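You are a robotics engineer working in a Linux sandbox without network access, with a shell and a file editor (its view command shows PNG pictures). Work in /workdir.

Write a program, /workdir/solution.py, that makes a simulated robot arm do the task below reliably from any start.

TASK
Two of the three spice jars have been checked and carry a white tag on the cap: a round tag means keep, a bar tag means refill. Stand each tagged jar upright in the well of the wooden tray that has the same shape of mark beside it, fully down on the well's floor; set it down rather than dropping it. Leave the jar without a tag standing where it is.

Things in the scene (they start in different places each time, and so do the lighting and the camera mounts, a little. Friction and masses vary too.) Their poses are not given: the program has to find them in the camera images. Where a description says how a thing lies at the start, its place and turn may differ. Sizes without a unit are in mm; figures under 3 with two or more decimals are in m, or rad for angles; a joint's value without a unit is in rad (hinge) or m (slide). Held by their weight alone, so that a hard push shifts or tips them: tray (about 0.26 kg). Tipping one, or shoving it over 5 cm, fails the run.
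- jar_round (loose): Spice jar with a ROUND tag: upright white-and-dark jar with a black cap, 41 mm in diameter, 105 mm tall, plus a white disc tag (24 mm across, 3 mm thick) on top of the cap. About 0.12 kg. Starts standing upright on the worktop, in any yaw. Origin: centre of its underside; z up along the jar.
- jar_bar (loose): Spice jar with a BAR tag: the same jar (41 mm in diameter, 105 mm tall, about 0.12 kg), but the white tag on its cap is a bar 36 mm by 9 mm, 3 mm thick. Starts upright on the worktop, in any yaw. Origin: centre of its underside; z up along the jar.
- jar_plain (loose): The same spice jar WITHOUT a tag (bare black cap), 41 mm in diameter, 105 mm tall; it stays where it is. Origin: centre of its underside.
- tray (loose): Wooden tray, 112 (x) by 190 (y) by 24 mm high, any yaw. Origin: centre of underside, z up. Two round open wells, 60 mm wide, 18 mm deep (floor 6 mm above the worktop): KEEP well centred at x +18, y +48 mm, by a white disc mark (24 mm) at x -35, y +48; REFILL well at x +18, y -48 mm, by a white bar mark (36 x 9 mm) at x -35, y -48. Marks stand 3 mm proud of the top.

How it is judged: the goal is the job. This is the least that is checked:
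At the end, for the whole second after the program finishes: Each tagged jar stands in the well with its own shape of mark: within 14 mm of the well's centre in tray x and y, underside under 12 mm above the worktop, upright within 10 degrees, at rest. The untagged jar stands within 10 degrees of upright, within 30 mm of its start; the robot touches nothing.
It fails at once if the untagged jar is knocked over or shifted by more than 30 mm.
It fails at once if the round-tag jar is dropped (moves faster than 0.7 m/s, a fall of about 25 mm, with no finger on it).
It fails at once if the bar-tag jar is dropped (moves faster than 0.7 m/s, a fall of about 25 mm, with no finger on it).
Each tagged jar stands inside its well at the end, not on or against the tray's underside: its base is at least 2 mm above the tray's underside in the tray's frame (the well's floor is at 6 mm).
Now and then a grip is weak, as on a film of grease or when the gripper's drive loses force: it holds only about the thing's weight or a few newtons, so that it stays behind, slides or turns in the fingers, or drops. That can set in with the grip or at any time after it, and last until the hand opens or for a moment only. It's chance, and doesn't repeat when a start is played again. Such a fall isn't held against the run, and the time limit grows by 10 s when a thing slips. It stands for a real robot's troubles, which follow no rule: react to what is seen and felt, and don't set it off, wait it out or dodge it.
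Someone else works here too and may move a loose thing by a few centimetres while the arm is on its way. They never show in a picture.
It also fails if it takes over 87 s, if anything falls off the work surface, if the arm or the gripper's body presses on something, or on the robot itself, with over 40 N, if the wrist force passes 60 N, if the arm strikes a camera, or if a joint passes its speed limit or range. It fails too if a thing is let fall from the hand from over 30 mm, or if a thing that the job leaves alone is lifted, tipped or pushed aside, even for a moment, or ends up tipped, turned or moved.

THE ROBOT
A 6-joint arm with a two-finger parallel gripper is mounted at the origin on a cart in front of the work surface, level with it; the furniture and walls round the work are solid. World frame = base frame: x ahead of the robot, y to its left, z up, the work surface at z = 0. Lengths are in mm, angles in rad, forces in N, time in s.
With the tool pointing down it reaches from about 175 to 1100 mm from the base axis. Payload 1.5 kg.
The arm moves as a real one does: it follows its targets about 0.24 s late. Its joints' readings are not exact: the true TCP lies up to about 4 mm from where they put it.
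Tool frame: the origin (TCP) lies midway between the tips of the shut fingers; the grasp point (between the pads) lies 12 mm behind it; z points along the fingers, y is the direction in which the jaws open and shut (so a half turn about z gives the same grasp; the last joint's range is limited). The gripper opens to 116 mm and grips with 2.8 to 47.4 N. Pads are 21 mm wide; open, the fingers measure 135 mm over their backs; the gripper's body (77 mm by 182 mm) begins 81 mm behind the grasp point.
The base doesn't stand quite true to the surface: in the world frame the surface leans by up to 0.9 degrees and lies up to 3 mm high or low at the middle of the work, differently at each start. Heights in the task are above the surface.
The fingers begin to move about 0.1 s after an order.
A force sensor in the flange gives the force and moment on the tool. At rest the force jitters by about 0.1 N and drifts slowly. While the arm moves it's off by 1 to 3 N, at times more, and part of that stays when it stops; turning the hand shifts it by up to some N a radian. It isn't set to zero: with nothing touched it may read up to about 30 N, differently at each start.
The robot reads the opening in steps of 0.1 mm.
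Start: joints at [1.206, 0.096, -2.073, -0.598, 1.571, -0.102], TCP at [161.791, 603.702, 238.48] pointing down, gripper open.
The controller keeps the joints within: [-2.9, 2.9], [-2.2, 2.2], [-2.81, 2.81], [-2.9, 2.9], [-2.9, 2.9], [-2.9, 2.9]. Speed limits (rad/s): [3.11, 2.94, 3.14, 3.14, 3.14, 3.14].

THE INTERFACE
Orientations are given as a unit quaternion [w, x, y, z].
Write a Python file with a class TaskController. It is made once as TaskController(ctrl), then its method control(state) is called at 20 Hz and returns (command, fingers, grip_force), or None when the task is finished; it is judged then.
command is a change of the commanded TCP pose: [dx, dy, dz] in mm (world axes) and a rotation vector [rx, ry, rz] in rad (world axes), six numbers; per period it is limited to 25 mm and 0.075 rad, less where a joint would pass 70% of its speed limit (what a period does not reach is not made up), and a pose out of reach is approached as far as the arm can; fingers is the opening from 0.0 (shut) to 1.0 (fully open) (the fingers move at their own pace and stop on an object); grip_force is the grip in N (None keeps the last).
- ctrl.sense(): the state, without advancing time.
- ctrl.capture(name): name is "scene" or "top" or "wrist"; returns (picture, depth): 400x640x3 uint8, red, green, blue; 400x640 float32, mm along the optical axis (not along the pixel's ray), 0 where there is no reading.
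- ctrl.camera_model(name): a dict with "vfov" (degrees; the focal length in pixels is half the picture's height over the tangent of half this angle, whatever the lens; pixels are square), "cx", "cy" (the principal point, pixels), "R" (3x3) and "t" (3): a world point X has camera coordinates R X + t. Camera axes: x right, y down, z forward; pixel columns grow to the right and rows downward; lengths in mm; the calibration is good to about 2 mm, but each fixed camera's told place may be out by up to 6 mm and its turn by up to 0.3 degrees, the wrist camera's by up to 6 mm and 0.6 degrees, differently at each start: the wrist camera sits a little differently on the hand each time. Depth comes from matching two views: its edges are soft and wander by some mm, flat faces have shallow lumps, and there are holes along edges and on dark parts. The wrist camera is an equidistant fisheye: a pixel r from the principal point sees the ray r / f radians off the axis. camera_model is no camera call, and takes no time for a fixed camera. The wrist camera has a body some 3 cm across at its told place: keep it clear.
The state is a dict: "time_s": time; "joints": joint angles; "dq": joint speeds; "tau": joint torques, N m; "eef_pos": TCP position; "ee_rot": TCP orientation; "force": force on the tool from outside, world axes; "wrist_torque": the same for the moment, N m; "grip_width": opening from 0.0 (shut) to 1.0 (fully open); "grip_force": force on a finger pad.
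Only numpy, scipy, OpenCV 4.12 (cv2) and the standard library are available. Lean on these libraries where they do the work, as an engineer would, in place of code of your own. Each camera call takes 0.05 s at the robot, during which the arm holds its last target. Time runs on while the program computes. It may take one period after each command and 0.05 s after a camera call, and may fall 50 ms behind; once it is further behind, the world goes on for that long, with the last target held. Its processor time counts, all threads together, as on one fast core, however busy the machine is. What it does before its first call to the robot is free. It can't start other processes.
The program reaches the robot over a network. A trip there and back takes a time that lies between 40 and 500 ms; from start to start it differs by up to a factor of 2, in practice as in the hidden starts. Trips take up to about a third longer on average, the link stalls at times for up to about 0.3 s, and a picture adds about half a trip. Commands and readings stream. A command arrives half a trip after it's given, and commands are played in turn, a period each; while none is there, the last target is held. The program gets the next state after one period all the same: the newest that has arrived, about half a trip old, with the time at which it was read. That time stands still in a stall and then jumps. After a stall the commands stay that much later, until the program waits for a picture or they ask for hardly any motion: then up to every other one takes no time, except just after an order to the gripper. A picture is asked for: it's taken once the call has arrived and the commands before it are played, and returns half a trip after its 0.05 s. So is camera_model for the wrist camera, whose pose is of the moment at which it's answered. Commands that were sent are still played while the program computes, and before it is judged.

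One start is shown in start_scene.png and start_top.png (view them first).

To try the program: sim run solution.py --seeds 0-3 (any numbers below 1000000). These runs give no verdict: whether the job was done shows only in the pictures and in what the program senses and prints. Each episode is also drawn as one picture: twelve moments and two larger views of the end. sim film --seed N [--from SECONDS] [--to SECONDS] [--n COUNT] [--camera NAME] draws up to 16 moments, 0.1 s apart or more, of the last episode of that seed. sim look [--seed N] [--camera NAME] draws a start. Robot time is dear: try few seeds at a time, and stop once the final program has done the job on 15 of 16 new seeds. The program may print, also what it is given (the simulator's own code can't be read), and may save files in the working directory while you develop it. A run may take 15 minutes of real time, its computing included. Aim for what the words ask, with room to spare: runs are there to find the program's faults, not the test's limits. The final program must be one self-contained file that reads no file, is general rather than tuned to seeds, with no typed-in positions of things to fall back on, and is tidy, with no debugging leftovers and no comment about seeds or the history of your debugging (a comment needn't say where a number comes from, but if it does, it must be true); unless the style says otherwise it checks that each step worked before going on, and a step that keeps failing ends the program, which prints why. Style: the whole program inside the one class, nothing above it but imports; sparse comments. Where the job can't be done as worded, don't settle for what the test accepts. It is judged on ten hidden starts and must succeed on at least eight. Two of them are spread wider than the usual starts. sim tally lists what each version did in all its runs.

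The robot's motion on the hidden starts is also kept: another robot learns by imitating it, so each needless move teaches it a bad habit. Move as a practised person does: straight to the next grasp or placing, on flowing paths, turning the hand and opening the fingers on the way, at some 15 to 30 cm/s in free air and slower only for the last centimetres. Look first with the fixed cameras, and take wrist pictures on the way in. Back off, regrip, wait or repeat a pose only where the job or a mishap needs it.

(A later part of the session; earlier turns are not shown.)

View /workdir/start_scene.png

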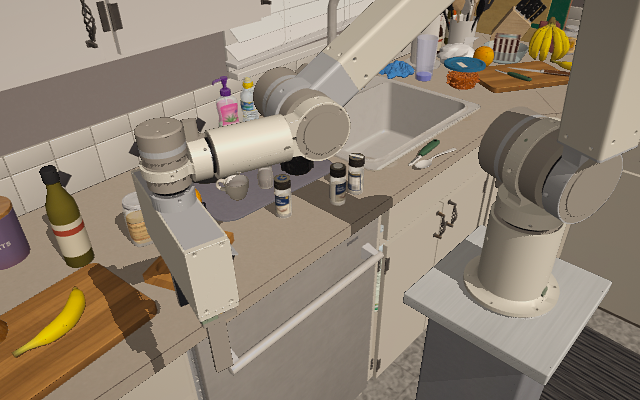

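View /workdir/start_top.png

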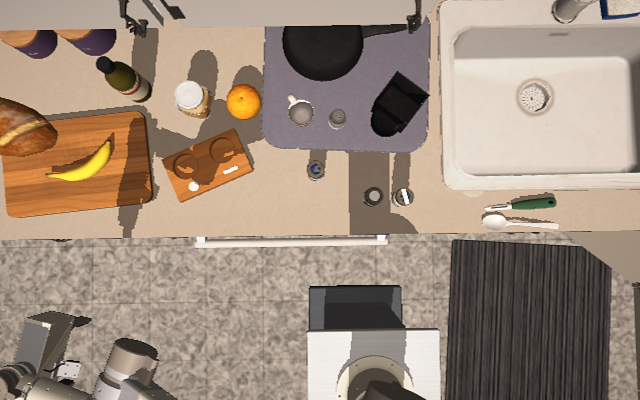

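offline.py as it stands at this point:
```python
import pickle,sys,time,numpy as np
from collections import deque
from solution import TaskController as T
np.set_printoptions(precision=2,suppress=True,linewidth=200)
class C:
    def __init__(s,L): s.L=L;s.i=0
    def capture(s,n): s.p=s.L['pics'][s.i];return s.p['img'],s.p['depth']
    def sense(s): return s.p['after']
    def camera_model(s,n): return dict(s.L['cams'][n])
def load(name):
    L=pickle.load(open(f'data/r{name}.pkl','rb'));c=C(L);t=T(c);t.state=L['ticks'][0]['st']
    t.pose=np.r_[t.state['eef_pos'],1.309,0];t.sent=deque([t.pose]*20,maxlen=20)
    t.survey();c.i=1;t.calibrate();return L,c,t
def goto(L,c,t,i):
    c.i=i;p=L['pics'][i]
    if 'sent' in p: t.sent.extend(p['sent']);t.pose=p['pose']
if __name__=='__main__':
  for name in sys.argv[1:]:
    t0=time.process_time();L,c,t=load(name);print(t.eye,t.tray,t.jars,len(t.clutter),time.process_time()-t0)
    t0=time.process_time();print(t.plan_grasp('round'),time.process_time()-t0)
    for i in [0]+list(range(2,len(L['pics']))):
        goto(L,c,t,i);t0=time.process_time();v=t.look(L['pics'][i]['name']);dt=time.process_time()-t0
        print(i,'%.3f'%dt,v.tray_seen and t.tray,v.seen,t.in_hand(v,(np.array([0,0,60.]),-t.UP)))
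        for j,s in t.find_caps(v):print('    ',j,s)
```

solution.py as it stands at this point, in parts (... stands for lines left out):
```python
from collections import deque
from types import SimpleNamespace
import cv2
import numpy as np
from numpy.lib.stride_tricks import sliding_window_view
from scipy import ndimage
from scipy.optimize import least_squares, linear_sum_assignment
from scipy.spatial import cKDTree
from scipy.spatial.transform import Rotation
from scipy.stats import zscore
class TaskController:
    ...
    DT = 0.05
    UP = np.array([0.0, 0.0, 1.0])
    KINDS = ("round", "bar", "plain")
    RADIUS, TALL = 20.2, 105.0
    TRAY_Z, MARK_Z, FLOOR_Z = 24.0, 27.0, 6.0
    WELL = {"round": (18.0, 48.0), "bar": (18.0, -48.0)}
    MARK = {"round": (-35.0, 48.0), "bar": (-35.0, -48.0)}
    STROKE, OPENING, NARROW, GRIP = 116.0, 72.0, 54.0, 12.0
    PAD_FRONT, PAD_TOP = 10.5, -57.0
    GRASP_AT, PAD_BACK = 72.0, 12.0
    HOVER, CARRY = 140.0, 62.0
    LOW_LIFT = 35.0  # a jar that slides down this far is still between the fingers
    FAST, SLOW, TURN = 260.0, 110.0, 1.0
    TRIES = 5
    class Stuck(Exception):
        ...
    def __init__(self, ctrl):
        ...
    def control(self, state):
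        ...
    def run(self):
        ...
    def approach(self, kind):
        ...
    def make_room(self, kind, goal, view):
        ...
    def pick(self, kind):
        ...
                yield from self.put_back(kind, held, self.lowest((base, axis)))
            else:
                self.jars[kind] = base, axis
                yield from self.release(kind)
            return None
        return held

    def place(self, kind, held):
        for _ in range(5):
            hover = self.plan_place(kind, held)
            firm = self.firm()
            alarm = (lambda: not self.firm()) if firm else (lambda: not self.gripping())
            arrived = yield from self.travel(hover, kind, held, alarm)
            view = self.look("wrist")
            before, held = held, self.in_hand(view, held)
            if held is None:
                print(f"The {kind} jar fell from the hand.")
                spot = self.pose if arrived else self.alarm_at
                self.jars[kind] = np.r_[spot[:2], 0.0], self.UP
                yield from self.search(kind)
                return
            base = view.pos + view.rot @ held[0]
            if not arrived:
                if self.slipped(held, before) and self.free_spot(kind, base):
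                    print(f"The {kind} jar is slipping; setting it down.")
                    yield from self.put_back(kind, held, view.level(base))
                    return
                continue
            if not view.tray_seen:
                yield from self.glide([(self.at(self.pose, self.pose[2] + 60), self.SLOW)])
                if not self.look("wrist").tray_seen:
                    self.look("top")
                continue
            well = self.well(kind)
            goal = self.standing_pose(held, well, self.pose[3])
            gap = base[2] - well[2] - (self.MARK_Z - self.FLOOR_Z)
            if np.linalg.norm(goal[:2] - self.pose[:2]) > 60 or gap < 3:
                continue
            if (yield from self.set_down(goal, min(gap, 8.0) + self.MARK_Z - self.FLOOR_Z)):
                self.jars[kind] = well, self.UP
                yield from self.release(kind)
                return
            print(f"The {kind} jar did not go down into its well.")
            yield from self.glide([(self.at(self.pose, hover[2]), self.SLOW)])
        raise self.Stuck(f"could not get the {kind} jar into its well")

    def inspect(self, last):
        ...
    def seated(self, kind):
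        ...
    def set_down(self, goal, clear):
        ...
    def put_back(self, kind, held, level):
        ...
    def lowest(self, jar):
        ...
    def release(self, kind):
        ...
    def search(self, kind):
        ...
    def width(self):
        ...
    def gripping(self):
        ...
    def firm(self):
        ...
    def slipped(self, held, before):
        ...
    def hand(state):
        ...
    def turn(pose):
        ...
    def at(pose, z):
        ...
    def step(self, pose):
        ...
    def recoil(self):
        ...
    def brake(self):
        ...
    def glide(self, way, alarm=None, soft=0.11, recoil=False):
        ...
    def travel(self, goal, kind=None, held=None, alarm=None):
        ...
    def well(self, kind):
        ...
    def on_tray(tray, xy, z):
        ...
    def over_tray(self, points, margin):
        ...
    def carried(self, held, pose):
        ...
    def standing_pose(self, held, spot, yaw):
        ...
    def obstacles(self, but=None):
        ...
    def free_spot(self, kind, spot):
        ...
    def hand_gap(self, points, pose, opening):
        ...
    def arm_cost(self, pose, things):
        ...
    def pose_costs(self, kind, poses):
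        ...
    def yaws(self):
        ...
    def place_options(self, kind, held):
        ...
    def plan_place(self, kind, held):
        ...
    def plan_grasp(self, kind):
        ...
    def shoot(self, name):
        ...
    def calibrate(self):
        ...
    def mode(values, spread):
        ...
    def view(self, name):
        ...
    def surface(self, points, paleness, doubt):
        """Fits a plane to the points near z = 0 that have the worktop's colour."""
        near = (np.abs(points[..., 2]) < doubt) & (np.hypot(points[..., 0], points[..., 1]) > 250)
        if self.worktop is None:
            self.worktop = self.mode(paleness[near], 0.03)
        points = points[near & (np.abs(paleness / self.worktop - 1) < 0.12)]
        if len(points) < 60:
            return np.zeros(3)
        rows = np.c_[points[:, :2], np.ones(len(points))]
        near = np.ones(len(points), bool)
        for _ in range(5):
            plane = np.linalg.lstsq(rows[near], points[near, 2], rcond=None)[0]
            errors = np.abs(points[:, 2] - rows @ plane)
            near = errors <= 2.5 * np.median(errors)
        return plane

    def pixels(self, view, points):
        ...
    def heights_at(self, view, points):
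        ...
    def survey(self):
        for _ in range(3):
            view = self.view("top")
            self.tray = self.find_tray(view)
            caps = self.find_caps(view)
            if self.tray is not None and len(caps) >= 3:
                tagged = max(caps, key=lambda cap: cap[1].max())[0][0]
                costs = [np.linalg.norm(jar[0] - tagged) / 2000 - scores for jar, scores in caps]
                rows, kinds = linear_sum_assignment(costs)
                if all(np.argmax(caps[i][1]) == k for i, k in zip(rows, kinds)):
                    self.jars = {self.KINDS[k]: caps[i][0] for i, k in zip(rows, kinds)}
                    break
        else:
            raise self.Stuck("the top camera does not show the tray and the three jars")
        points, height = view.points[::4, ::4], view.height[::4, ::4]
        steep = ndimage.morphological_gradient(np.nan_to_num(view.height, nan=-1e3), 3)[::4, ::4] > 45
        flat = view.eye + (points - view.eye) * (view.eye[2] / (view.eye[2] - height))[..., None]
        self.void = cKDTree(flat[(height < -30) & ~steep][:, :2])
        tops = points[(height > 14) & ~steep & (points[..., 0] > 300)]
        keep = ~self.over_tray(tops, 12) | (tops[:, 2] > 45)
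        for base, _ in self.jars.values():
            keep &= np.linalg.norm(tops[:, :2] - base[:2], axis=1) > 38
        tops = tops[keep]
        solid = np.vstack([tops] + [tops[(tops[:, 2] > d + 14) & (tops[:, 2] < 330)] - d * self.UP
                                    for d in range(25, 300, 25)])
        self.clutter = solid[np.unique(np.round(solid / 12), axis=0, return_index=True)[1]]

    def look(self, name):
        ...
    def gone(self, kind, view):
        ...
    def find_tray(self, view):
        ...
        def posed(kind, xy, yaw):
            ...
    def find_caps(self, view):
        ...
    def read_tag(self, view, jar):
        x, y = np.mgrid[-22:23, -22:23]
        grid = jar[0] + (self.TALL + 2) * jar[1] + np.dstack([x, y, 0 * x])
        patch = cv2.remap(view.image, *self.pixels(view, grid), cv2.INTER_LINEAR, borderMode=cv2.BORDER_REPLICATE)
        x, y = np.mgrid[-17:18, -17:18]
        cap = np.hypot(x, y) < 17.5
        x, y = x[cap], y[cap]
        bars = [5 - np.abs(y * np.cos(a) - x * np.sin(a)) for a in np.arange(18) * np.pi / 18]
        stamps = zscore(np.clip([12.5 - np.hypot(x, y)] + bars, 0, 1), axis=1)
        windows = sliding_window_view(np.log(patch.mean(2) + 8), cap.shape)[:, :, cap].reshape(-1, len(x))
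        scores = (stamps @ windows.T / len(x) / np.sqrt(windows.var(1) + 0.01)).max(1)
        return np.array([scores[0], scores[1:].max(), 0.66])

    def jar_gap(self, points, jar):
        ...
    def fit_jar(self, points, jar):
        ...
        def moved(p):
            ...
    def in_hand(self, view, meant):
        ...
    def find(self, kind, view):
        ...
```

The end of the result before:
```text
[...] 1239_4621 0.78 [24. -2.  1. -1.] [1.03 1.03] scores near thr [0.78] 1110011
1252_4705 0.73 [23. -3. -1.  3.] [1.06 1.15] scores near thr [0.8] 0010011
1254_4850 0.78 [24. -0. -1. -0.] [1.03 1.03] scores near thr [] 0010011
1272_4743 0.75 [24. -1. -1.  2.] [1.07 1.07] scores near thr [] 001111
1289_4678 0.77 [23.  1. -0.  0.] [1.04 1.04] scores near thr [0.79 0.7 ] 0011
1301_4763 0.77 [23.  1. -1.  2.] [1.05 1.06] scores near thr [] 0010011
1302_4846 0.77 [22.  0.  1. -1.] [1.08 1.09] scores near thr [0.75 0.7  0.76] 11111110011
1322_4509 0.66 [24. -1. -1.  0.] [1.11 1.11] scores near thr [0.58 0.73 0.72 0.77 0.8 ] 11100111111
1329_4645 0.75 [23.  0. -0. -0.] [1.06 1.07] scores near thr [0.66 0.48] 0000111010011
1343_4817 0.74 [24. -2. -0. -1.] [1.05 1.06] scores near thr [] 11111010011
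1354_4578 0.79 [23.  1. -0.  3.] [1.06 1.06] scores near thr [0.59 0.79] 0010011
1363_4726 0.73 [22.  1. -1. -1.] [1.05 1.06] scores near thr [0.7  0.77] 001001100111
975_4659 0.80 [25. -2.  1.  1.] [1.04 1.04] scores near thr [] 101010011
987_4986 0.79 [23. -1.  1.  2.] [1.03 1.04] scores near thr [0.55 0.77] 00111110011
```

```bash
cd /workdir; export OMP_NUM_THREADS=1; python3 - <<'E'
s=open('solution.py').read()
def R(a,b):
    global s
    assert s.count(a)==1,a
    s=s.replace(a,b)
R("""        points = points[near & (np.abs(paleness / self.worktop - 1) < 0.12)]
        if len(points) < 60:
            return np.zeros(3)
""","""        near &= np.abs(paleness / self.worktop - 1) < 0.2
        if near.sum() < 60:
            return np.zeros(3)
        points = points[near & (np.abs(paleness - self.mode(paleness[near], 0.03)) < 0.07)]
""")
R("scores[1:].max(), 0.66]","scores[1:].max(), 0.55]")
R("if all(np.argmax(caps[i][1]) == k for i, k in zip(rows, kinds)):",
  "if all(caps[i][1].argmax() == k and (k == 2 or caps[i][1][k] > 0.7) for i, k in zip(rows, kinds)):")
open('solution.py','w').write(s)
E
sed -n '/def hand_gap/,$p' solution.py; awk 'length>120' solution.py; python3 offline.py 1322_4509 | grep -v '^   '
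```

```text
    def hand_gap(self, points, pose, opening):
        """Distances from world points to the fingers, the gripper's body and the camera."""
        q = (points - pose[:3]) @ self.turn(pose)
        camera = np.linalg.norm(q - self.eye, axis=1) - 25
        q[:, :2] = np.abs(q[:, :2])
        box = lambda mid, half: np.linalg.norm(np.maximum(np.abs(q - mid) - half, 0), axis=1)
        fingers = box([0, opening / 2 + 5, -46], [10.5, 5, 46])
        return np.minimum.reduce([fingers, box([0, 0, -150], [38.5, 91, 57]), camera])

    def arm_cost(self, pose, things):
        """Penalty for nearing a joint limit, the robot's own base or things beside the wrist."""
        rot = self.turn(pose)
        wrist = pose[:3] - 241.3 * rot[:, 2]
        swing = np.arctan2(wrist[1], wrist[0]) - np.arcsin(63.9 / max(np.hypot(*wrist[:2]), 64))
        out = np.array([np.cos(swing), np.sin(swing), 0])
        link = np.cross(rot[:, 2], np.cross(self.UP, out))
        skew = np.linalg.norm(link)
        link /= skew
        knuckle = wrist - 168.9 * link
        r, z = knuckle @ out, knuckle[2] - 287.0
        span = np.clip(np.hypot(r, z), 30, 960)
        forearm = np.arctan2(r, z) + np.arccos((span ** 2 + 493.7 ** 2 - 472.8 ** 2) / (2 * span * 493.7))
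        fourth = np.arctan2(link @ out, link[2]) - forearm
        sixth = np.arctan2(link @ rot[:, 1], link @ rot[:, 0])
        joints = np.array([wrist, knuckle, (wrist + knuckle) / 2, wrist - 50 * rot[:, 2]])
        room = np.linalg.norm(things[:, None] - joints, axis=2).min(initial=1e3)
        over = [abs(fourth) - 2.6, abs(sixth) - 2.6, abs(pose[3] - swing) - 2.65, 0.45 - skew,
                (185 - r) / 100, (120 - knuckle[2]) / 100, (95 - room) / 100]
        return 60 * np.maximum(over, 0).sum()

    def pose_costs(self, kind, poses):
        things = self.obstacles(kind)
        away = np.linalg.norm(things[:, :2] - poses[0][:2], axis=1)
        tilted = max(abs(pose[4]) for pose in poses) > 0.2
        tall = things[(away < 420) & (things[:, 2] > (60 if tilted else 200))][::3]
        things = things[(away < (280 if tilted else 150)) & (things[:, 2] > min(p[2] for p in poses) - 30)]
        gaps = np.array([self.hand_gap(things, pose, self.OPENING).min(initial=1e3) for pose in poses])
        crowding = np.maximum(24 - gaps, 0) ** 2 / 40 + 3 * np.maximum(6 - gaps, 0)
        return crowding + [self.arm_cost(pose, tall) for pose in poses]

    def yaws(self):
        yaws = self.pose[3] + 0.15 * np.arange(-45, 46)
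        return yaws[(yaws > -3.0) & (yaws < 3.5)]

    def place_options(self, kind, held):
        """Poses over the well, and their costs, which favour a clear sight of the marks."""
        poses = np.array([self.standing_pose(held, self.well(kind), yaw) for yaw in self.yaws()])
        costs = self.pose_costs(kind, poses)
        poses[:, 2] += self.LOW_LIFT
        marks = self.on_tray(self.tray, list(self.MARK.values()), self.MARK_Z)
        others = [jar for k, jar in self.jars.items() if k != kind]
        share = np.linspace(0, 0.62, 12)[:, None, None]
        for i, pose in enumerate(poses):
            rot = self.turn(pose)
            sight = pose[:3] + rot @ self.eye - marks
            rays = (marks + share * sight).reshape(-1, 3)
            gaps = [self.jar_gap(rays, jar) for jar in others + [self.carried(held, pose)]]
            gaps = np.min(gaps + [self.hand_gap(rays, pose, 2 * self.RADIUS)], axis=0)
            blocked = np.clip((22 - gaps.reshape(-1, 2).min(0)) / 10, 0, 1)
            ray = -sight @ rot @ self.mount.T
            rise = np.arctan2(ray[:, 1], ray[:, 2])
            blocked = np.maximum(blocked, (rise < -0.5) | (rise > 0.32))
            costs[i] += 1.5 * blocked.sum() + 6 * blocked.min()
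        return poses, costs

    def plan_place(self, kind, held):
        poses, costs = self.place_options(kind, held)
        return poses[np.argmin(costs + np.abs(poses[:, 3] - self.pose[3]))]

    def plan_grasp(self, kind):
        base, axis = self.jars[kind]
        lean = np.arccos(np.clip(axis[2], -1, 1))
        if lean < 0.15:
            options = [(yaw, 0.0) for yaw in self.yaws()]
            grasp = base + self.GRASP_AT * axis
        else:
            # The hand leans towards the cap, and takes up the rest of the turn at the well.
            heading = np.arctan2(axis[1], axis[0])
            tilts = np.arange(max(lean - 1.1, 0), min(lean, 0.9) + 0.01, 0.1)
            options = [(heading + k * np.pi, tilt * (-1) ** k) for k in range(-2, 3) for tilt in tilts]
            grasp = base + (self.GRASP_AT - 8) * axis + 3 * np.sin(lean) * self.UP
        poses = np.array([np.r_[grasp, option] for option in options])
        for pose in poses:
            pose[:3] += self.PAD_BACK * self.turn(pose)[:, 2]
        costs = self.pose_costs(kind, poses) + 0.7 * np.abs(poses[:, 3:] - self.pose[3:]).sum(1)
        if lean < 0.15:
            held = np.array([0, 0, self.GRASP_AT - self.PAD_BACK]), -self.UP
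            places, later = self.place_options(kind, held)
            costs += (later + np.abs(poses[:, 3, None] - places[:, 3])).min(1)
        else:
            costs += 3 * (lean - np.abs(poses[:, 4]))
        return poses[np.argmin(costs)]

    # Seeing

    def shoot(self, name):
        """Takes a picture; returns it and its points in the camera frame."""
        image, depth = self.ctrl.capture(name)
        self.state = self.ctrl.sense()
        if name not in self.cams:
            cam = self.cams[name] = self.ctrl.camera_model(name)
            cam["f"] = depth.shape[0] / 2 / np.tan(np.radians(cam["vfov"]) / 2)
            v, u = np.indices(depth.shape)
            u, v = (u - cam["cx"]) / cam["f"], (v - cam["cy"]) / cam["f"]
            r = np.hypot(u, v) + 1e-9
            k = np.tan(r) / r if name == "wrist" else 1.0
            self.rays[name] = np.float32(np.dstack([u * k, v * k, np.ones_like(u)]))
        if name == "top":
            depth = cv2.medianBlur(depth, 3)
        return image, self.rays[name] * np.where(depth > 0, depth, np.nan)[..., None]

    def calibrate(self):
        """Corrects the wrist camera's place on the hand by where it sees the open fingers."""
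        _, points = self.shoot("wrist")
        pos, rot = self.hand(self.state)
        cam = self.cams["wrist"]
        self.mount = cam["R"] @ rot
        self.eye = (-cam["R"].T @ cam["t"] - pos) @ rot
        q = points[points[..., 2] < 220] @ self.mount + self.eye
        q = q[(np.abs(q[:, 0]) < 22) & (np.abs(np.abs(q[:, 1]) - 62) < 16) & (q[:, 2] > -75)]
        pads = q[(q[:, 2] > -46) & (q[:, 2] < -14)]
        if min((pads[:, 1] > 0).sum(), (pads[:, 1] < 0).sum()) < 100:
            raise self.Stuck("the wrist camera does not see the fingers")
        front = self.mode(pads[:, 0], 1.0)
        faces = [self.mode(pads[(pads[:, 1] * s > 0) & (pads[:, 0] < front - 2), 1], 1.0) for s in (1, -1)]
        behind = np.abs(q[:, 1] - np.mean(faces)) - (faces[0] - faces[1]) / 2
        ledge = q[(np.abs(behind - 1.5) < 0.6) & (q[:, 0] < front - 2) & (q[:, 2] < -46), 2]
        top = self.mode(ledge, 1.5) if len(ledge) > 10 else self.PAD_TOP
        self.eye -= np.clip([front - self.PAD_FRONT, np.mean(faces), top - self.PAD_TOP], -8, 8)

    @staticmethod
    def mode(values, spread):
        values = np.sort(values)
        counts = np.searchsorted(values, values + 2 * spread) - np.arange(len(values))
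        first = counts.argmax()
        return np.median(values[first:first + counts[first]])

    def view(self, name):
        image, points = self.shoot(name)
        pos, rot = self.hand(self.state)
        if name == "wrist":
            # At the picture the arm trails its target by more than the later reading shows.
            trail = np.average(list(self.sent)[:-2], axis=0, weights=0.72 ** np.arange(17, -1, -1))[:3]
            lag = max(self.pose[:2] - trail[:2], 1.3 * (self.pose[:2] - pos[:2]), key=np.linalg.norm)
            pos = np.r_[self.pose[:2] - lag, pos[2] - 0.75 * (self.pose[2] - trail[2])]
            axes, eye = self.mount @ rot.T, pos + rot @ self.eye
        else:
            axes = self.cams[name]["R"]
            eye = -axes.T @ self.cams[name]["t"]
        self.sent.extend([self.pose] * 7)
        points = points @ np.float32(axes) + np.float32(eye)
        paleness = (image[..., 2] + np.float32(1)) / (image[..., 0] + np.float32(1))
        plane = self.surface(points[::5, ::5], paleness[::5, ::5], 45 if name == "top" else 18)
        level = lambda p: p[..., 0] * plane[0] + p[..., 1] * plane[1] + plane[2]
        height = points[..., 2] - level(points)
        if name == "top":
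            # Its depth is biased: slide the points along their rays until the surface is at z = 0.
            points = eye + (points - eye) * (eye[2] / (eye[2] - level(points)))[..., None]
            height, level = points[..., 2], lambda p: 0 * p[..., 0]
        return SimpleNamespace(name=name, image=image, points=points, height=height, level=level,
                               paleness=paleness, axes=axes, eye=eye, pos=pos, rot=rot, seen=set())

    def surface(self, points, paleness, doubt):
        """Fits a plane to the points near z = 0 that have the worktop's colour."""
        near = (np.abs(points[..., 2]) < doubt) & (np.hypot(points[..., 0], points[..., 1]) > 250)
        if self.worktop is None:
            self.worktop = self.mode(paleness[near], 0.03)
        near &= np.abs(paleness / self.worktop - 1) < 0.2
        if near.sum() < 60:
            return np.zeros(3)
        points = points[near & (np.abs(paleness - self.mode(paleness[near], 0.03)) < 0.07)]
        rows = np.c_[points[:, :2], np.ones(len(points))]
        near = np.ones(len(points), bool)
        for _ in range(5):
            plane = np.linalg.lstsq(rows[near], points[near, 2], rcond=None)[0]
            errors = np.abs(points[:, 2] - rows @ plane)
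            near = errors <= 2.5 * np.median(errors)
        return plane

    def pixels(self, view, points):
        cam = self.cams[view.name]
        q = (points - view.eye) @ view.axes.T
        r = np.hypot(q[..., 0], q[..., 1]) + 1e-9
        k = cam["f"] * (np.arctan2(r, q[..., 2]) / r if view.name == "wrist" else 1 / q[..., 2])
        return np.float32(q[..., 0] * k + cam["cx"]), np.float32(q[..., 1] * k + cam["cy"])

    def heights_at(self, view, points):
        u, v = self.pixels(view, points)
        return ndimage.map_coordinates(view.height, [v, u], order=0, cval=np.nan)

    def survey(self):
        for _ in range(3):
            view = self.view("top")
            self.tray = self.find_tray(view)
            caps = self.find_caps(view)
            if self.tray is not None and len(caps) >= 3:
                tagged = max(caps, key=lambda cap: cap[1].max())[0][0]
                costs = [np.linalg.norm(jar[0] - tagged) / 2000 - scores for jar, scores in caps]
                rows, kinds = linear_sum_assignment(costs)
                if all(caps[i][1].argmax() == k and (k == 2 or caps[i][1][k] > 0.7) for i, k in zip(rows, kinds)):
                    self.jars = {self.KINDS[k]: caps[i][0] for i, k in zip(rows, kinds)}
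                    break
        else:
            raise self.Stuck("the top camera does not show the tray and the three jars")
        points, height = view.points[::4, ::4], view.height[::4, ::4]
        steep = ndimage.morphological_gradient(np.nan_to_num(view.height, nan=-1e3), 3)[::4, ::4] > 45
        flat = view.eye + (points - view.eye) * (view.eye[2] / (view.eye[2] - height))[..., None]
        self.void = cKDTree(flat[(height < -30) & ~steep][:, :2])
        tops = points[(height > 14) & ~steep & (points[..., 0] > 300)]
        keep = ~self.over_tray(tops, 12) | (tops[:, 2] > 45)
        for base, _ in self.jars.values():
            keep &= np.linalg.norm(tops[:, :2] - base[:2], axis=1) > 38
        tops = tops[keep]
        solid = np.vstack([tops] + [tops[(tops[:, 2] > d + 14) & (tops[:, 2] < 330)] - d * self.UP
                                    for d in range(25, 300, 25)])
        self.clutter = solid[np.unique(np.round(solid / 12), axis=0, return_index=True)[1]]

    def look(self, name):
        """Takes a picture and updates the tray and the standing jars that it shows."""
        view = self.view(name)
        tray = self.find_tray(view)
        doubt = 20 if name == "top" else 0
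        view.tray_seen = tray is not None
        if view.tray_seen and np.linalg.norm(tray[:2] - self.tray[:2]) >= doubt:
            self.tray = tray
        caps = [(jar, scores) for jar, scores in self.find_caps(view)
                if (np.linalg.norm(self.clutter - jar[0] - self.TALL * jar[1], axis=1) < 20).sum() < 3]
        if caps:
            away = np.array([[np.linalg.norm(jar[0][:2] - self.jars[k][0][:2]) for k in self.KINDS]
                             for jar, _ in caps])
            scores = np.array([scores for _, scores in caps])
            for i, k in zip(*linear_sum_assignment(np.minimum(away, 100) / 100 - scores)):
                reach = 90 if self.KINDS[k] == "plain" else 400
                if away[i, k] < (reach if scores[i].argmax() == k else 20):
                    view.seen.add(self.KINDS[k])
                    if away[i, k] >= doubt:
                        self.jars[self.KINDS[k]] = caps[i][0]
        return view

    def gone(self, kind, view):
        base, axis = self.jars[kind]
        cap = base + self.TALL * axis + np.array([[0, 0, 0], [8, 0, 0], [-8, 0, 0], [0, 8, 0], [0, -8, 0]])
        return (self.heights_at(view, cap) < cap[:, 2] - 30).all()

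    def find_tray(self, view):
        """Returns [x, y, z, yaw] from the white marks, which are islands in the wood's colour."""
        pale = np.uint8(view.paleness > 0.74 * self.worktop)
        _, labels, stats, _ = cv2.connectedComponentsWithStats(pale, connectivity=4)
        marks = []
        for i in np.flatnonzero((stats[:, 4] > 30) & (stats[:, 4] < 4000)):
            x, y, w, h, _ = stats[i]
            box = np.s_[y:y + h, x:x + w]
            inside = labels[box] == i
            if (np.abs(view.height[box][inside] - self.MARK_Z) < 13).mean() < 0.6:
                continue
            rays = self.rays[view.name][box][inside] @ view.axes
            middle = np.nanmedian(view.points[box][inside], axis=0)
            z = middle[2] if view.name == "wrist" else self.MARK_Z
            xy = view.eye[:2] + rays[:, :2] * (z - view.eye[2]) / rays[:, 2:]
            narrow, wide = np.sqrt(np.abs(np.linalg.eigvalsh(np.cov(xy.T))))
            if 5 < narrow and wide < 7.8:
                marks.append(("round", xy.mean(0)))
            elif 1.8 < narrow < 4.2 and 9 < wide < 12.5:
                marks.append(("bar", xy.mean(0)))

        def posed(kind, xy, yaw):
            origin = xy - self.on_tray(np.array([0, 0, 0, yaw]), self.MARK[kind], 0)[:2]
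            return np.r_[origin, view.level(origin), yaw]

        trays = []
        for disc in (xy for kind, xy in marks if kind == "round"):
            for bar in (xy for kind, xy in marks if kind == "bar"):
                if abs(np.linalg.norm(disc - bar) - 96) < 5:
                    yaw = np.arctan2(*(disc - bar)[::-1]) - np.pi / 2
                    trays.append((posed("round", disc, yaw) + posed("bar", bar, yaw)) / 2)
        if not trays and self.tray is not None:
            trays = [posed(kind, xy, self.tray[3] + turn) for kind, xy in marks
                     if np.linalg.norm(xy - view.pos[:2]) < 170 for turn in np.arange(-0.6, 0.6, 0.02)]
        if not trays:
            return None
        grid = np.mgrid[-66:67:6, -105:106:6].reshape(2, -1).T
        relief = np.where((np.abs(grid) < [56, 95]).all(1), self.TRAY_Z, 0.0)
        for centre in self.WELL.values():
            relief[np.linalg.norm(grid - centre, axis=1) < 30] = self.FLOOR_Z
        seen = self.heights_at(view, np.array([self.on_tray(t, grid, self.TRAY_Z) for t in trays]))
        match = np.where(seen < 36, 1 - 2 * ((seen > 16) != (relief > 16)), 0).mean(1)
        best = match.argmax()
        if match[best] < 0.15:
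            return None
        rise = seen[best, relief > 16] - self.TRAY_Z
        return trays[best] + [0, 0, np.median(rise[np.abs(rise) < 6]) if view.name == "wrist" else 0, 0]

    def find_caps(self, view):
        """Returns each standing jar with its scores as round, bar and plain."""
        mask = np.uint8((view.height > 92) & (view.height < 138))
        kernel = np.ones((3, 3) if view.name == "top" else (7, 7), np.uint8)
        mask = cv2.morphologyEx(cv2.morphologyEx(mask, cv2.MORPH_CLOSE, kernel[:3, :3]), cv2.MORPH_OPEN, kernel)
        count, labels, stats, _ = cv2.connectedComponentsWithStats(mask)
        caps = []
        for i in range(1, count):
            x, y, w, h, area = stats[i]
            if not 100 < area < 20000:
                continue
            q = view.points[y:y + h, x:x + w][labels[y:y + h, x:x + w] == i]
            q = q[np.isfinite(q[:, 2])]
            top = self.mode(q[:, 2], 4.0)
            q = q[np.abs(q[:, 2] - top) < 9]
            if len(q) < 60:
                continue
            narrow, wide = np.sqrt(np.abs(np.linalg.eigvalsh(np.cov(q[:, :2].T))))
            if narrow < 6 or wide > 13.5:
                continue
            jar = np.r_[q[:, :2].mean(0), top - self.TALL], self.UP
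            if view.name == "wrist":
                near = view.points[max(y - 70, 0):y + h + 70:2, max(x - 70, 0):x + w + 70:2].reshape(-1, 3)
                jar = self.fit_jar(near[near[:, 2] > jar[0][2] + 28], jar)
            if jar and jar[1][2] > np.cos(0.1):
                jar = jar[0] + self.TALL * (jar[1] - self.UP), self.UP
            if jar:
                caps.append((jar, self.read_tag(view, jar)))
        return caps

    def read_tag(self, view, jar):
        x, y = np.mgrid[-22:23, -22:23]
        grid = jar[0] + (self.TALL + 2) * jar[1] + np.dstack([x, y, 0 * x])
        patch = cv2.remap(view.image, *self.pixels(view, grid), cv2.INTER_LINEAR, borderMode=cv2.BORDER_REPLICATE)
        x, y = np.mgrid[-17:18, -17:18]
        cap = np.hypot(x, y) < 17.5
        x, y = x[cap], y[cap]
        bars = [5 - np.abs(y * np.cos(a) - x * np.sin(a)) for a in np.arange(18) * np.pi / 18]
        stamps = zscore(np.clip([12.5 - np.hypot(x, y)] + bars, 0, 1), axis=1)
        windows = sliding_window_view(np.log(patch.mean(2) + 8), cap.shape)[:, :, cap].reshape(-1, len(x))
        scores = (stamps @ windows.T / len(x) / np.sqrt(windows.var(1) + 0.01)).max(1)
        return np.array([scores[0], scores[1:].max(), 0.55])

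    def jar_gap(self, points, jar):
        q = points - jar[0]
        along = q @ jar[1]
        side = np.sqrt(np.abs((q * q).sum(-1) - along ** 2)) - self.RADIUS
        end = np.abs(along - self.TALL / 2) - self.TALL / 2
        return np.minimum(np.maximum(side, end), 0) + np.hypot(np.maximum(side, 0), np.maximum(end, 0))

    def fit_jar(self, points, jar):
        """Fits the cylinder to the points near a guess; None if too few of them lie on it."""
        points = points[np.abs(self.jar_gap(points, jar)) < 9]
        if len(points) < 80:
            return None
        points = points[::len(points) // 500 + 1]
        across = np.linalg.svd(jar[1][None])[2][1:]

        def moved(p):
            axis = jar[1] + p[3:] @ across / 70
            axis /= np.linalg.norm(axis)
            return jar[0] + p[:3] + self.TALL * (jar[1] - axis), axis

        errors = lambda p: np.r_[self.jar_gap(points, moved(p)), 0.1 * p]
        fit = least_squares(errors, np.zeros(5), loss="cauchy", f_scale=1.2, max_nfev=12, ftol=1e-3)
        return moved(fit.x) if (np.abs(fit.fun) < 3.5).mean() > 0.65 else None

    def in_hand(self, view, meant):
        """Finds the jar between the fingers, in the tool frame, allowing for a slide and a turn."""
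        if not self.gripping():
            return None
        q = (view.points[::2, ::2][view.height[::2, ::2] > 7] - view.pos) @ view.rot
        q = q[(np.abs(q[:, 1]) < 16) & (q[:, 2] > -75) & (np.linalg.norm(q, axis=1) < 110)]
        pivot = -self.PAD_BACK * self.UP
        spins = Rotation.from_rotvec(np.outer(np.arange(-1.2, 1.21, 0.15), [0, 1, 0])).as_matrix()
        guesses = [(pivot + spin @ (meant[0] - slide * meant[1] - pivot), spin @ meant[1])
                   for slide in range(0, 50, 7) for spin in spins]
        few = q[::len(q) // 250 + 1]
        support = [np.maximum(5 - np.abs(self.jar_gap(few, guess)), 0).sum() for guess in guesses]
        return self.fit_jar(q, guesses[np.argmax(support)]) or meant

    def find(self, kind, view):
        """True if the view shows the jar, standing or fallen."""
        if kind in view.seen:
            return True
        stride = 2 if view.name == "wrist" else 1
        height = view.height[::stride, ::stride]
        raised = (height > 22) & (height < 120)
        points, shade = view.points[::stride, ::stride][raised], view.image[::stride, ::stride][raised].mean(1)
        new = (height[raised] > self.MARK_Z + 6) | ~self.over_tray(points, 10)
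        new &= np.linalg.norm(points - self.jars[kind][0], axis=1) < 400
        new &= cKDTree(self.clutter).query(points, distance_upper_bound=20)[0] > 20
        for other, jar in self.jars.items():
            if other != kind:
                new &= self.jar_gap(points, jar) > 12
        mask = np.zeros(height.shape, np.uint8)
        mask[raised] = new
        kernel = np.ones((3, 3), np.uint8)
        mask = cv2.morphologyEx(cv2.morphologyEx(mask, cv2.MORPH_CLOSE, kernel), cv2.MORPH_OPEN, kernel)
        labels = cv2.connectedComponents(mask)[1][raised]
        sizes = np.bincount(labels, minlength=1)
        for label in 1 + np.argsort(-sizes[1:])[:4]:
            q, grey = points[labels == label], shade[labels == label]
            if len(q) < 150:
                break
            axis = np.linalg.eigh(np.cov(q.T))[1][:, 2]
            jar = self.fit_jar(q, (q.mean(0) - 14 * self.UP - self.TALL / 2 * axis, axis))
            jar = jar and self.fit_jar(q, jar)
            if not jar:
                continue
            base, axis = jar
            on = np.abs(self.jar_gap(q, jar)) < 4
            along, grey = (q[on] - base) @ axis, grey[on]
            low, high = np.percentile(along, [1, 99])
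            if high - low < 80 or on.mean() < 0.6:
                continue
            middle = base + (low + high) / 2 * axis
            darker = np.median(grey[along > high - 18]) < np.median(grey[along < low + 18])
            if not (axis[2] > 0 if abs(axis[2]) > 0.7 else darker):
                axis = -axis
            self.jars[kind] = middle - self.TALL / 2 * axis, axis
            return True
        return False
[  68.18    8.78 -175.56] [521.78 376.4    0.    -0.83] {'plain': (array([482.21,  10.63,  -1.29]), array([0., 0., 1.])), 'round': (array([436.91, 187.27,  -0.54]), array([0., 0., 1.])), 'bar': (array([434.59, -83.14,   0.01]), array([0., 0., 1.]))} 2407 0.24076303899999996
[436.91 187.27  59.46   2.21   0.  ] 0.038078135000000124
0 0.049 [521.78 376.4    0.    -0.83] {'plain', 'round', 'bar'} None
2 0.036 [525.45 370.98   3.39  -0.83] {'round'} None
3 0.037 [529.1  372.09   8.41  -0.84] {'round'} (array([ 0.77,  2.06, 59.12]), array([-0.01, -0.02, -1.  ]))
4 0.036 [528.02 373.56   7.05  -0.84] set() (array([ 0.74,  1.66, 58.97]), array([-0.01, -0.02, -1.  ]))
5 0.057 False {'plain', 'bar'} None
6 0.049 False {'plain', 'bar'} (array([ 0.66,  0.58, 59.85]), array([-0.01, -0.01, -1.  ]))
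7 0.061 [526.93 372.76   5.36  -0.84] {'round', 'bar'} None
8 0.057 [528.69 373.11   6.69  -0.84] {'round', 'bar'} None
9 0.044 [527.79 371.67   6.82  -0.84] {'round', 'bar'} None
10 0.038 [530.22 373.64   9.64  -0.84] {'round'} (array([ 2.28,  1.5 , 61.76]), array([-0.02, -0.02, -1.  ]))
11 0.036 [527.64 371.7    7.35  -0.84] {'round'} (array([ 2.46,  1.62, 61.87]), array([-0.02, -0.02, -1.  ]))
12 0.049 [527.64 372.5    5.67  -0.84] {'round', 'bar'} None
```

```bash
cd /workdir; python3 - <<'E'
s=open('solution.py').read()
def R(a,b):
    global s
    assert s.count(a)==1,a
    s=s.replace(a,b)
R("""        return trays[best] + [0, 0, np.median(rise[np.abs(rise) < 6]) if view.name == "wrist" else 0, 0]
""","""        rise = rise[np.abs(rise) < 8]
        return trays[best] + [0, 0, np.median(rise) if view.name == "wrist" and len(rise) else 0, 0]
""")
R("""    def survey(self):
""","""    def survey(self):
        \"\"\"Finds the tray, the jars, the worktop's edges and whatever else stands ahead of the robot.\"\"\"
""")
R("""    def place(self, kind, held):
""","""    def place(self, kind, held):
        \"\"\"Carries the jar to its well and sets it down; after a slip, notes where it is instead.\"\"\"
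""")
R("""        rot = self.turn(pose)
        wrist = pose[:3] - 241.3 * rot[:, 2]
        swing = np.arctan2(wrist[1], wrist[0]) - np.arcsin(63.9 / max(np.hypot(*wrist[:2]), 64))
""","""        shoulder, upper, lower, offset, reach, tool = 287.0, 472.8, 493.7, 63.9, 168.9, 241.3
        rot = self.turn(pose)
        wrist = pose[:3] - tool * rot[:, 2]
        swing = np.arctan2(wrist[1], wrist[0]) - np.arcsin(offset / max(np.hypot(*wrist[:2]), offset))
""")
R("wrist - 168.9 * link","wrist - reach * link")
R("knuckle[2] - 287.0","knuckle[2] - shoulder")
R("493.7 ** 2 - 472.8 ** 2) / (2 * span * 493.7)","lower ** 2 - upper ** 2) / (2 * span * lower)")
open('solution.py','w').write(s)
E
sim run solution.py --seeds 200-215 | tee final.txt | grep -v -e 'printed:'
```

```text
seed 200: ran (27.67 s, 0.17 s of it while the program computed)
  peaks (forces smoothed over 0.04 s; joint_speed as a share of its limit): {'wrist_N': 9.89, 'joint_speed': 0.2}
    Both tagged jars stand in their wells.
seed 201: ran (26.81 s, 0.15 s of it while the program computed)
  peaks (forces smoothed over 0.04 s; joint_speed as a share of its limit): {'wrist_N': 10.69, 'joint_speed': 0.37}
    Both tagged jars stand in their wells.
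seed 202: ran (28.65 s, 0.22 s of it while the program computed)
  peaks (forces smoothed over 0.04 s; joint_speed as a share of its limit): {'wrist_N': 7.97, 'joint_speed': 0.21}
    Both tagged jars stand in their wells.
seed 203: ran (28.41 s, 0.24 s of it while the program computed)
  peaks (forces smoothed over 0.04 s; joint_speed as a share of its limit): {'wrist_N': 7.1, 'joint_speed': 0.19}; upsets: ['jar_round was moved 23 mm at 4.0 s']
    Both tagged jars stand in their wells.
seed 204: ran (26.84 s, 0.13 s of it while the program computed)
  peaks (forces smoothed over 0.04 s; joint_speed as a share of its limit): {'wrist_N': 9.54, 'joint_speed': 0.19}
    Both tagged jars stand in their wells.
seed 205: ran (26.98 s, 0.13 s of it while the program computed)
  peaks (forces smoothed over 0.04 s; joint_speed as a share of its limit): {'wrist_N': 10.76, 'joint_speed': 0.29}; upsets: ['jar_round was moved 21 mm at 4.0 s']
    Both tagged jars stand in their wells.
seed 206: ran (26.87 s, 0.26 s of it while the program computed)
  peaks (forces smoothed over 0.04 s; joint_speed as a share of its limit): {'wrist_N': 10.32, 'joint_speed': 0.34}; upsets: ['jar_round was moved 22 mm at 5.2 s']
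    Both tagged jars stand in their wells.
seed 207: ran (27.86 s, 0.25 s of it while the program computed)
  peaks (forces smoothed over 0.04 s; joint_speed as a share of its limit): {'wrist_N': 9.64, 'joint_speed': 0.45}; upsets: ['jar_round was moved 16 mm at 13.6 s']
    Both tagged jars stand in their wells.
seed 208: ran (25.75 s, 0.12 s of it while the program computed)
  peaks (forces smoothed over 0.04 s; joint_speed as a share of its limit): {'wrist_N': 9.32, 'joint_speed': 0.38}
    Both tagged jars stand in their wells.
seed 209: ran (28.24 s, 0.15 s of it while the program computed)
  peaks (forces smoothed over 0.04 s; joint_speed as a share of its limit): {'wrist_N': 14.32, 'joint_speed': 0.19}
    Both tagged jars stand in their wells.
seed 210: ran (28.09 s, 0.12 s of it while the program computed)
  peaks (forces smoothed over 0.04 s; joint_speed as a share of its limit): {'wrist_N': 9.21, 'joint_speed': 0.21}; upsets: ['jar_round was moved 23 mm at 4.0 s']
    Both tagged jars stand in their wells.
seed 211: ran (28.71 s, 0.43 s of it while the program computed)
  peaks (forces smoothed over 0.04 s; joint_speed as a share of its limit): {'wrist_N': 8.27, 'joint_speed': 0.28}; upsets: ['jar_round was moved 22 mm at 4.2 s']
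    Both tagged jars stand in their wells.
seed 212: ran (27.01 s, 0.25 s of it while the program computed)
  peaks (forces smoothed over 0.04 s; joint_speed as a share of its limit): {'wrist_N': 11.73, 'joint_speed': 0.2}
    Both tagged jars stand in their wells.
seed 213: ran (28.08 s, 0.06 s of it while the program computed)
  peaks (forces smoothed over 0.04 s; joint_speed as a share of its limit): {'wrist_N': 14.32, 'joint_speed': 0.32}
    Both tagged jars stand in their wells.
seed 214: ran (26.6 s, 0.21 s of it while the program computed)
  peaks (forces smoothed over 0.04 s; joint_speed as a share of its limit): {'wrist_N': 6.24, 'joint_speed': 0.17}; upsets: ['jar_round was moved 24 mm at 13.9 s']
    Both tagged jars stand in their wells.
seed 215: ran (28.8 s, 0.57 s of it while the program computed)
  peaks (forces smoothed over 0.04 s; joint_speed as a share of its limit): {'wrist_N': 8.8, 'joint_speed': 0.19}; upsets: ['jar_round was moved 25 mm at 3.7 s']
    Both tagged jars stand in their wells.
seed 200 drawn, picture: /workdir/pics/film_73_200.png
seed 201 drawn, picture: /workdir/pics/film_73_201.png
seed 202 drawn, picture: /workdir/pics/film_73_202.png
seed 203 drawn, picture: /workdir/pics/film_73_203.png
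seed 204 drawn, picture: /workdir/pics/film_73_204.png
seed 205 drawn, picture: /workdir/pics/film_73_205.png
seed 206 drawn, picture: /workdir/pics/film_73_206.png
seed 207 drawn, picture: /workdir/pics/film_73_207.png
seed 208 drawn, picture: /workdir/pics/film_73_208.png
seed 209 drawn, picture: /workdir/pics/film_73_209.png
seed 210 drawn, picture: /workdir/pics/film_73_210.png
seed 211 drawn, picture: /workdir/pics/film_73_211.png
seed 212 drawn, picture: /workdir/pics/film_73_212.png
seed 213 drawn, picture: /workdir/pics/film_73_213.png
seed 214 drawn, picture: /workdir/pics/film_73_214.png
seed 215 drawn, picture: /workdir/pics/film_73_215.png
16 run
```

```bash
cd /workdir; python3 -c "
import cv2,numpy as np
ims=[]
for s in range(200,216):
    a=cv2.imread(f'pics/film_73_{s}.png');w=a[760:1010,150:450];sc=cv2.resize(a[500:650,920:1100],(300,250),interpolation=cv2.INTER_CUBIC)
    t=np.hstack([w,sc]);cv2.putText(t,str(s),(4,18),0,.6,(0,255,0),2);ims.append(t)
for n,k in (('v',0),('v2',8)):cv2.imwrite(n+'.png',cv2.resize(np.vstack([np.hstack(ims[i:i+2]) for i in range(k,k+8,2)]),None,fx=1.4,fy=1.4))
"; sim tally
```

View /workdir/v.png

View /workdir/v2.png

```text
version 1, probe.py: 2 runs, on seeds 0-1; peak wrist force 0 N, highest fall 0 mm, largest shift of a thing to be left alone 0 mm
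version 2, dev.py: 2 runs, on seeds 0-1; peak wrist force 26 N, highest fall 0 mm, largest shift of a thing to be left alone 0 mm
version 3, dev.py: 4 runs, on seeds 0-3; peak wrist force 17 N, highest fall 0 mm, largest shift of a thing to be left alone 0 mm
version 4, dev.py: 10 runs, on seeds 4-13; peak wrist force 12 N, highest fall 0 mm, largest shift of a thing to be left alone 1 mm
version 5, dev.py: 2 runs, on seeds 0-1; peak wrist force 11 N, highest fall 47 mm, largest shift of a thing to be left alone 0 mm
version 6, dev.py: 3 runs, on seeds 0-2; peak wrist force 15 N, highest fall 2 mm, largest shift of a thing to be left alone 0 mm
version 7, dev.py: 5 runs, on seeds 14-18; peak wrist force 60 N, highest fall 877 mm, largest shift of a thing to be left alone 1 mm
version 8, dev.py: 4 runs, on seeds 18-21; peak wrist force 52 N, highest fall 916 mm, largest shift of a thing to be left alone 1 mm
version 9, dev.py: 24 runs, on seeds 100-123; peak wrist force 0 N, highest fall 0 mm, largest shift of a thing to be left alone 1 mm
version 10, dev.py: 1 runs, on seeds 109; peak wrist force 0 N, highest fall 0 mm, largest shift of a thing to be left alone 1 mm
version 11, solution.py as it stands: 16 runs, on seeds 200-215; peak wrist force 14 N, highest fall 0 mm, largest shift of a thing to be left alone 1 mm
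```

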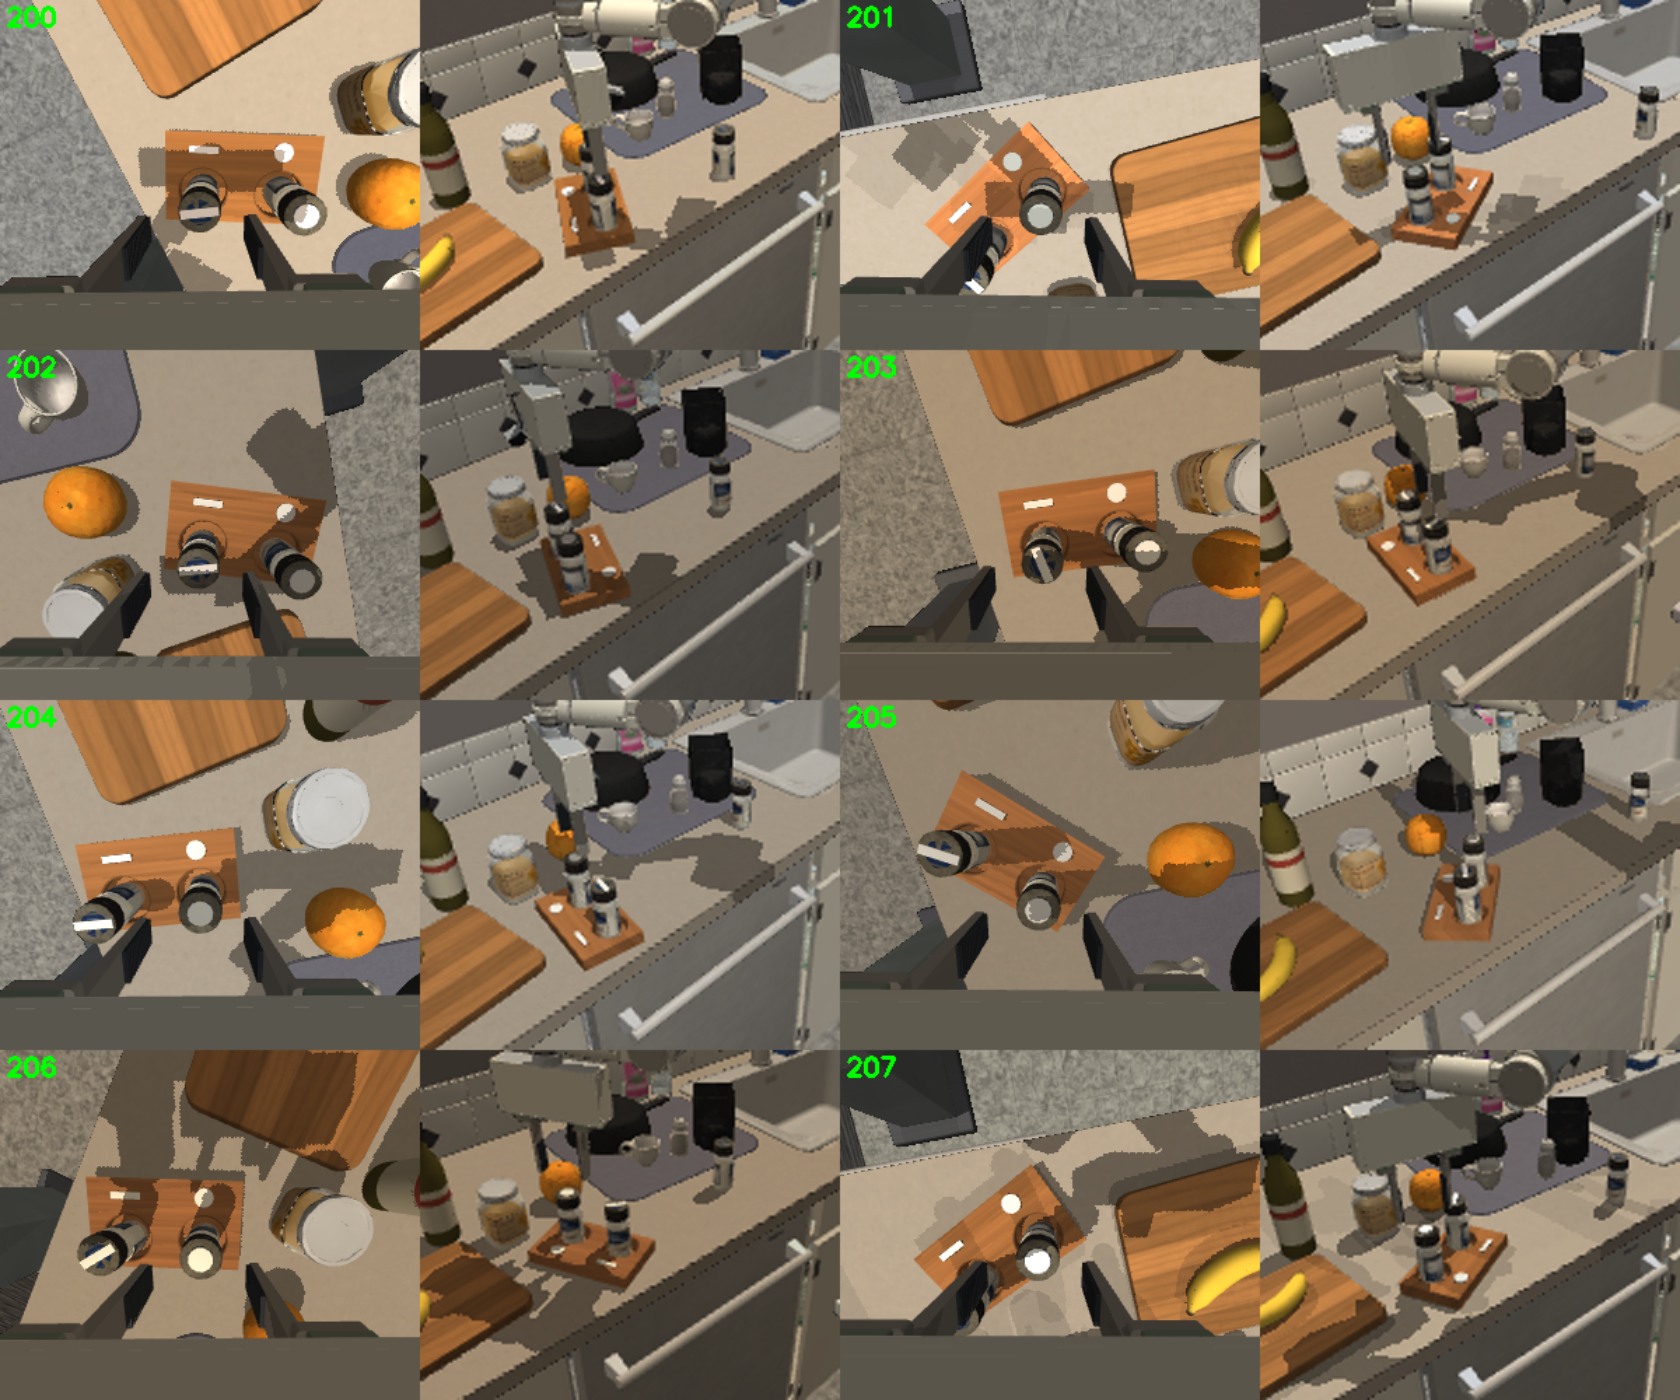

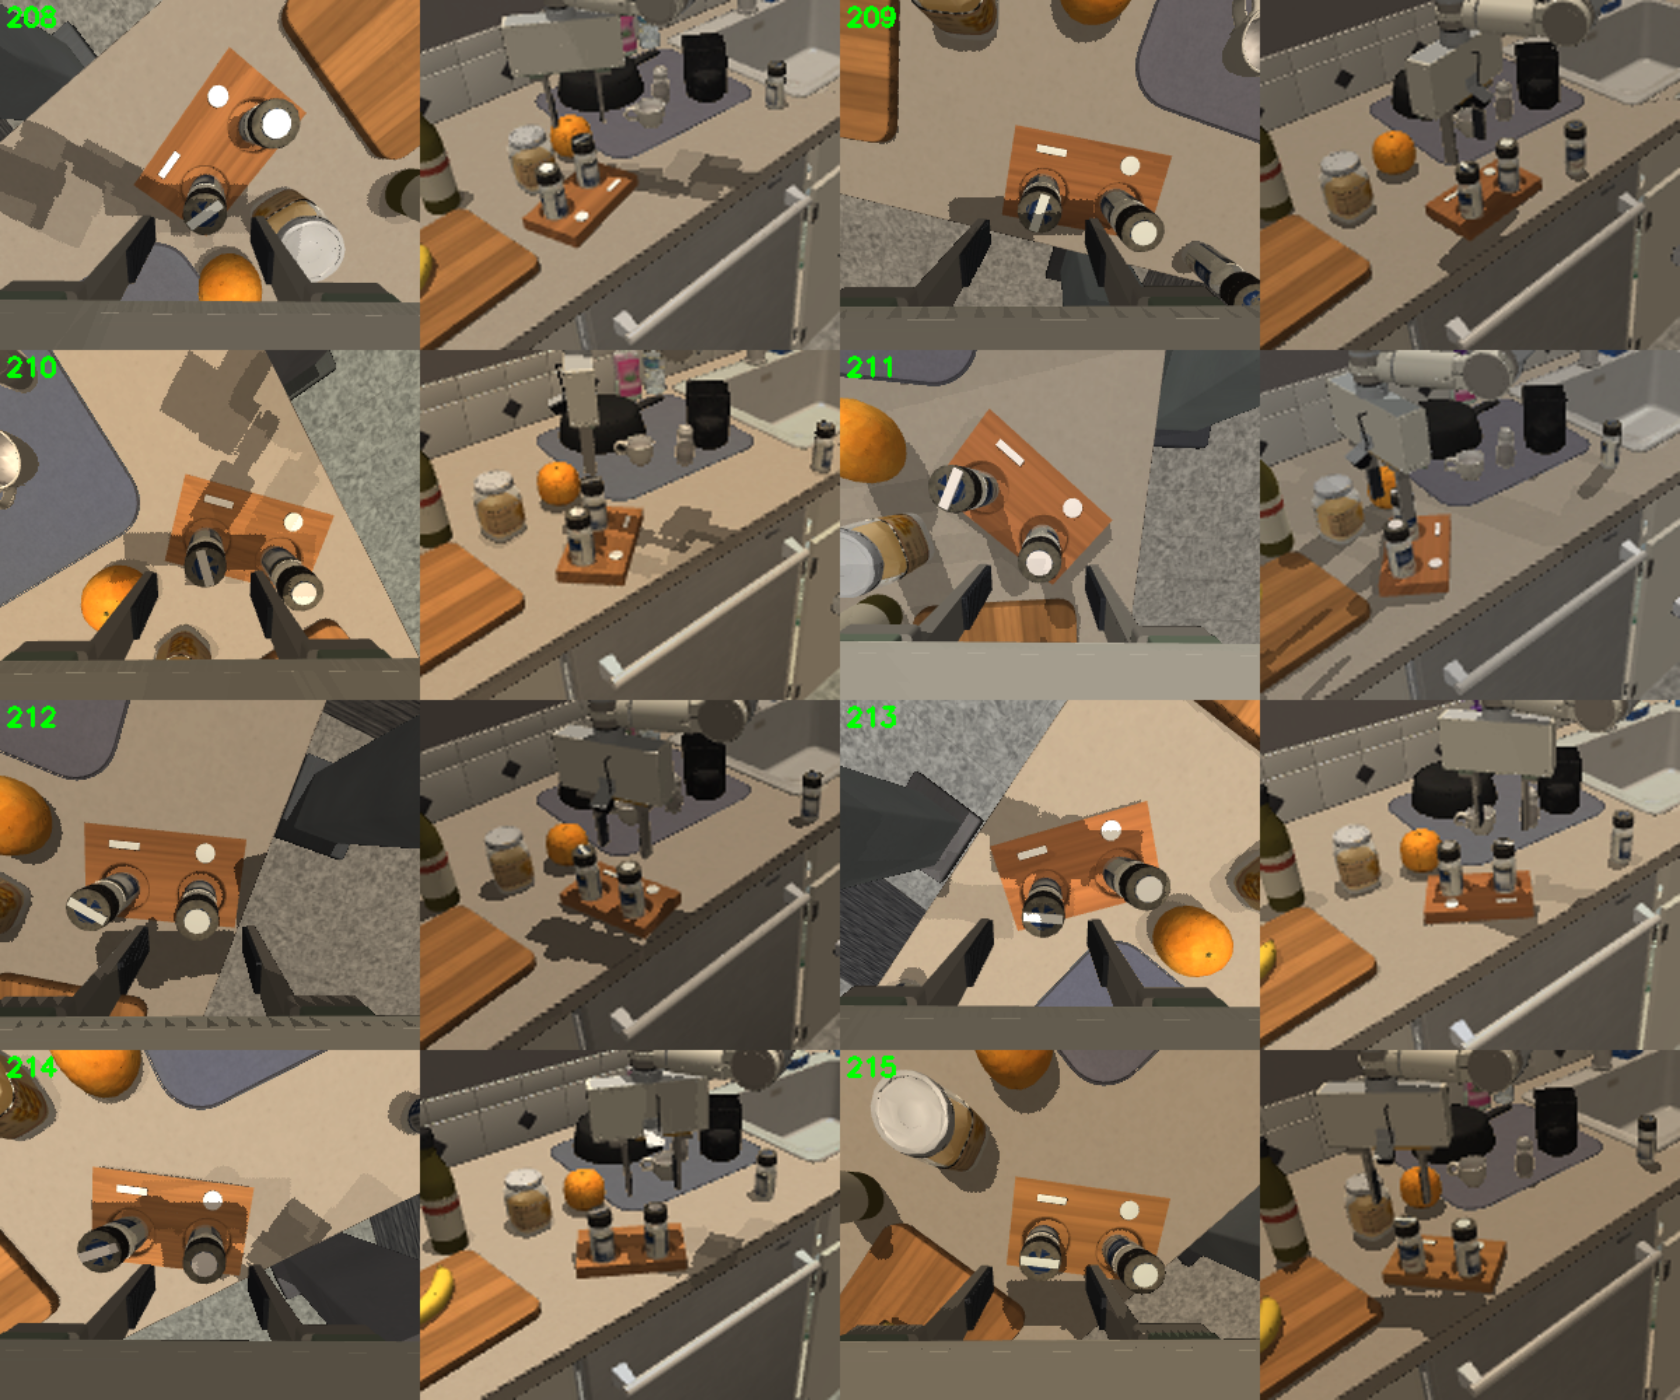

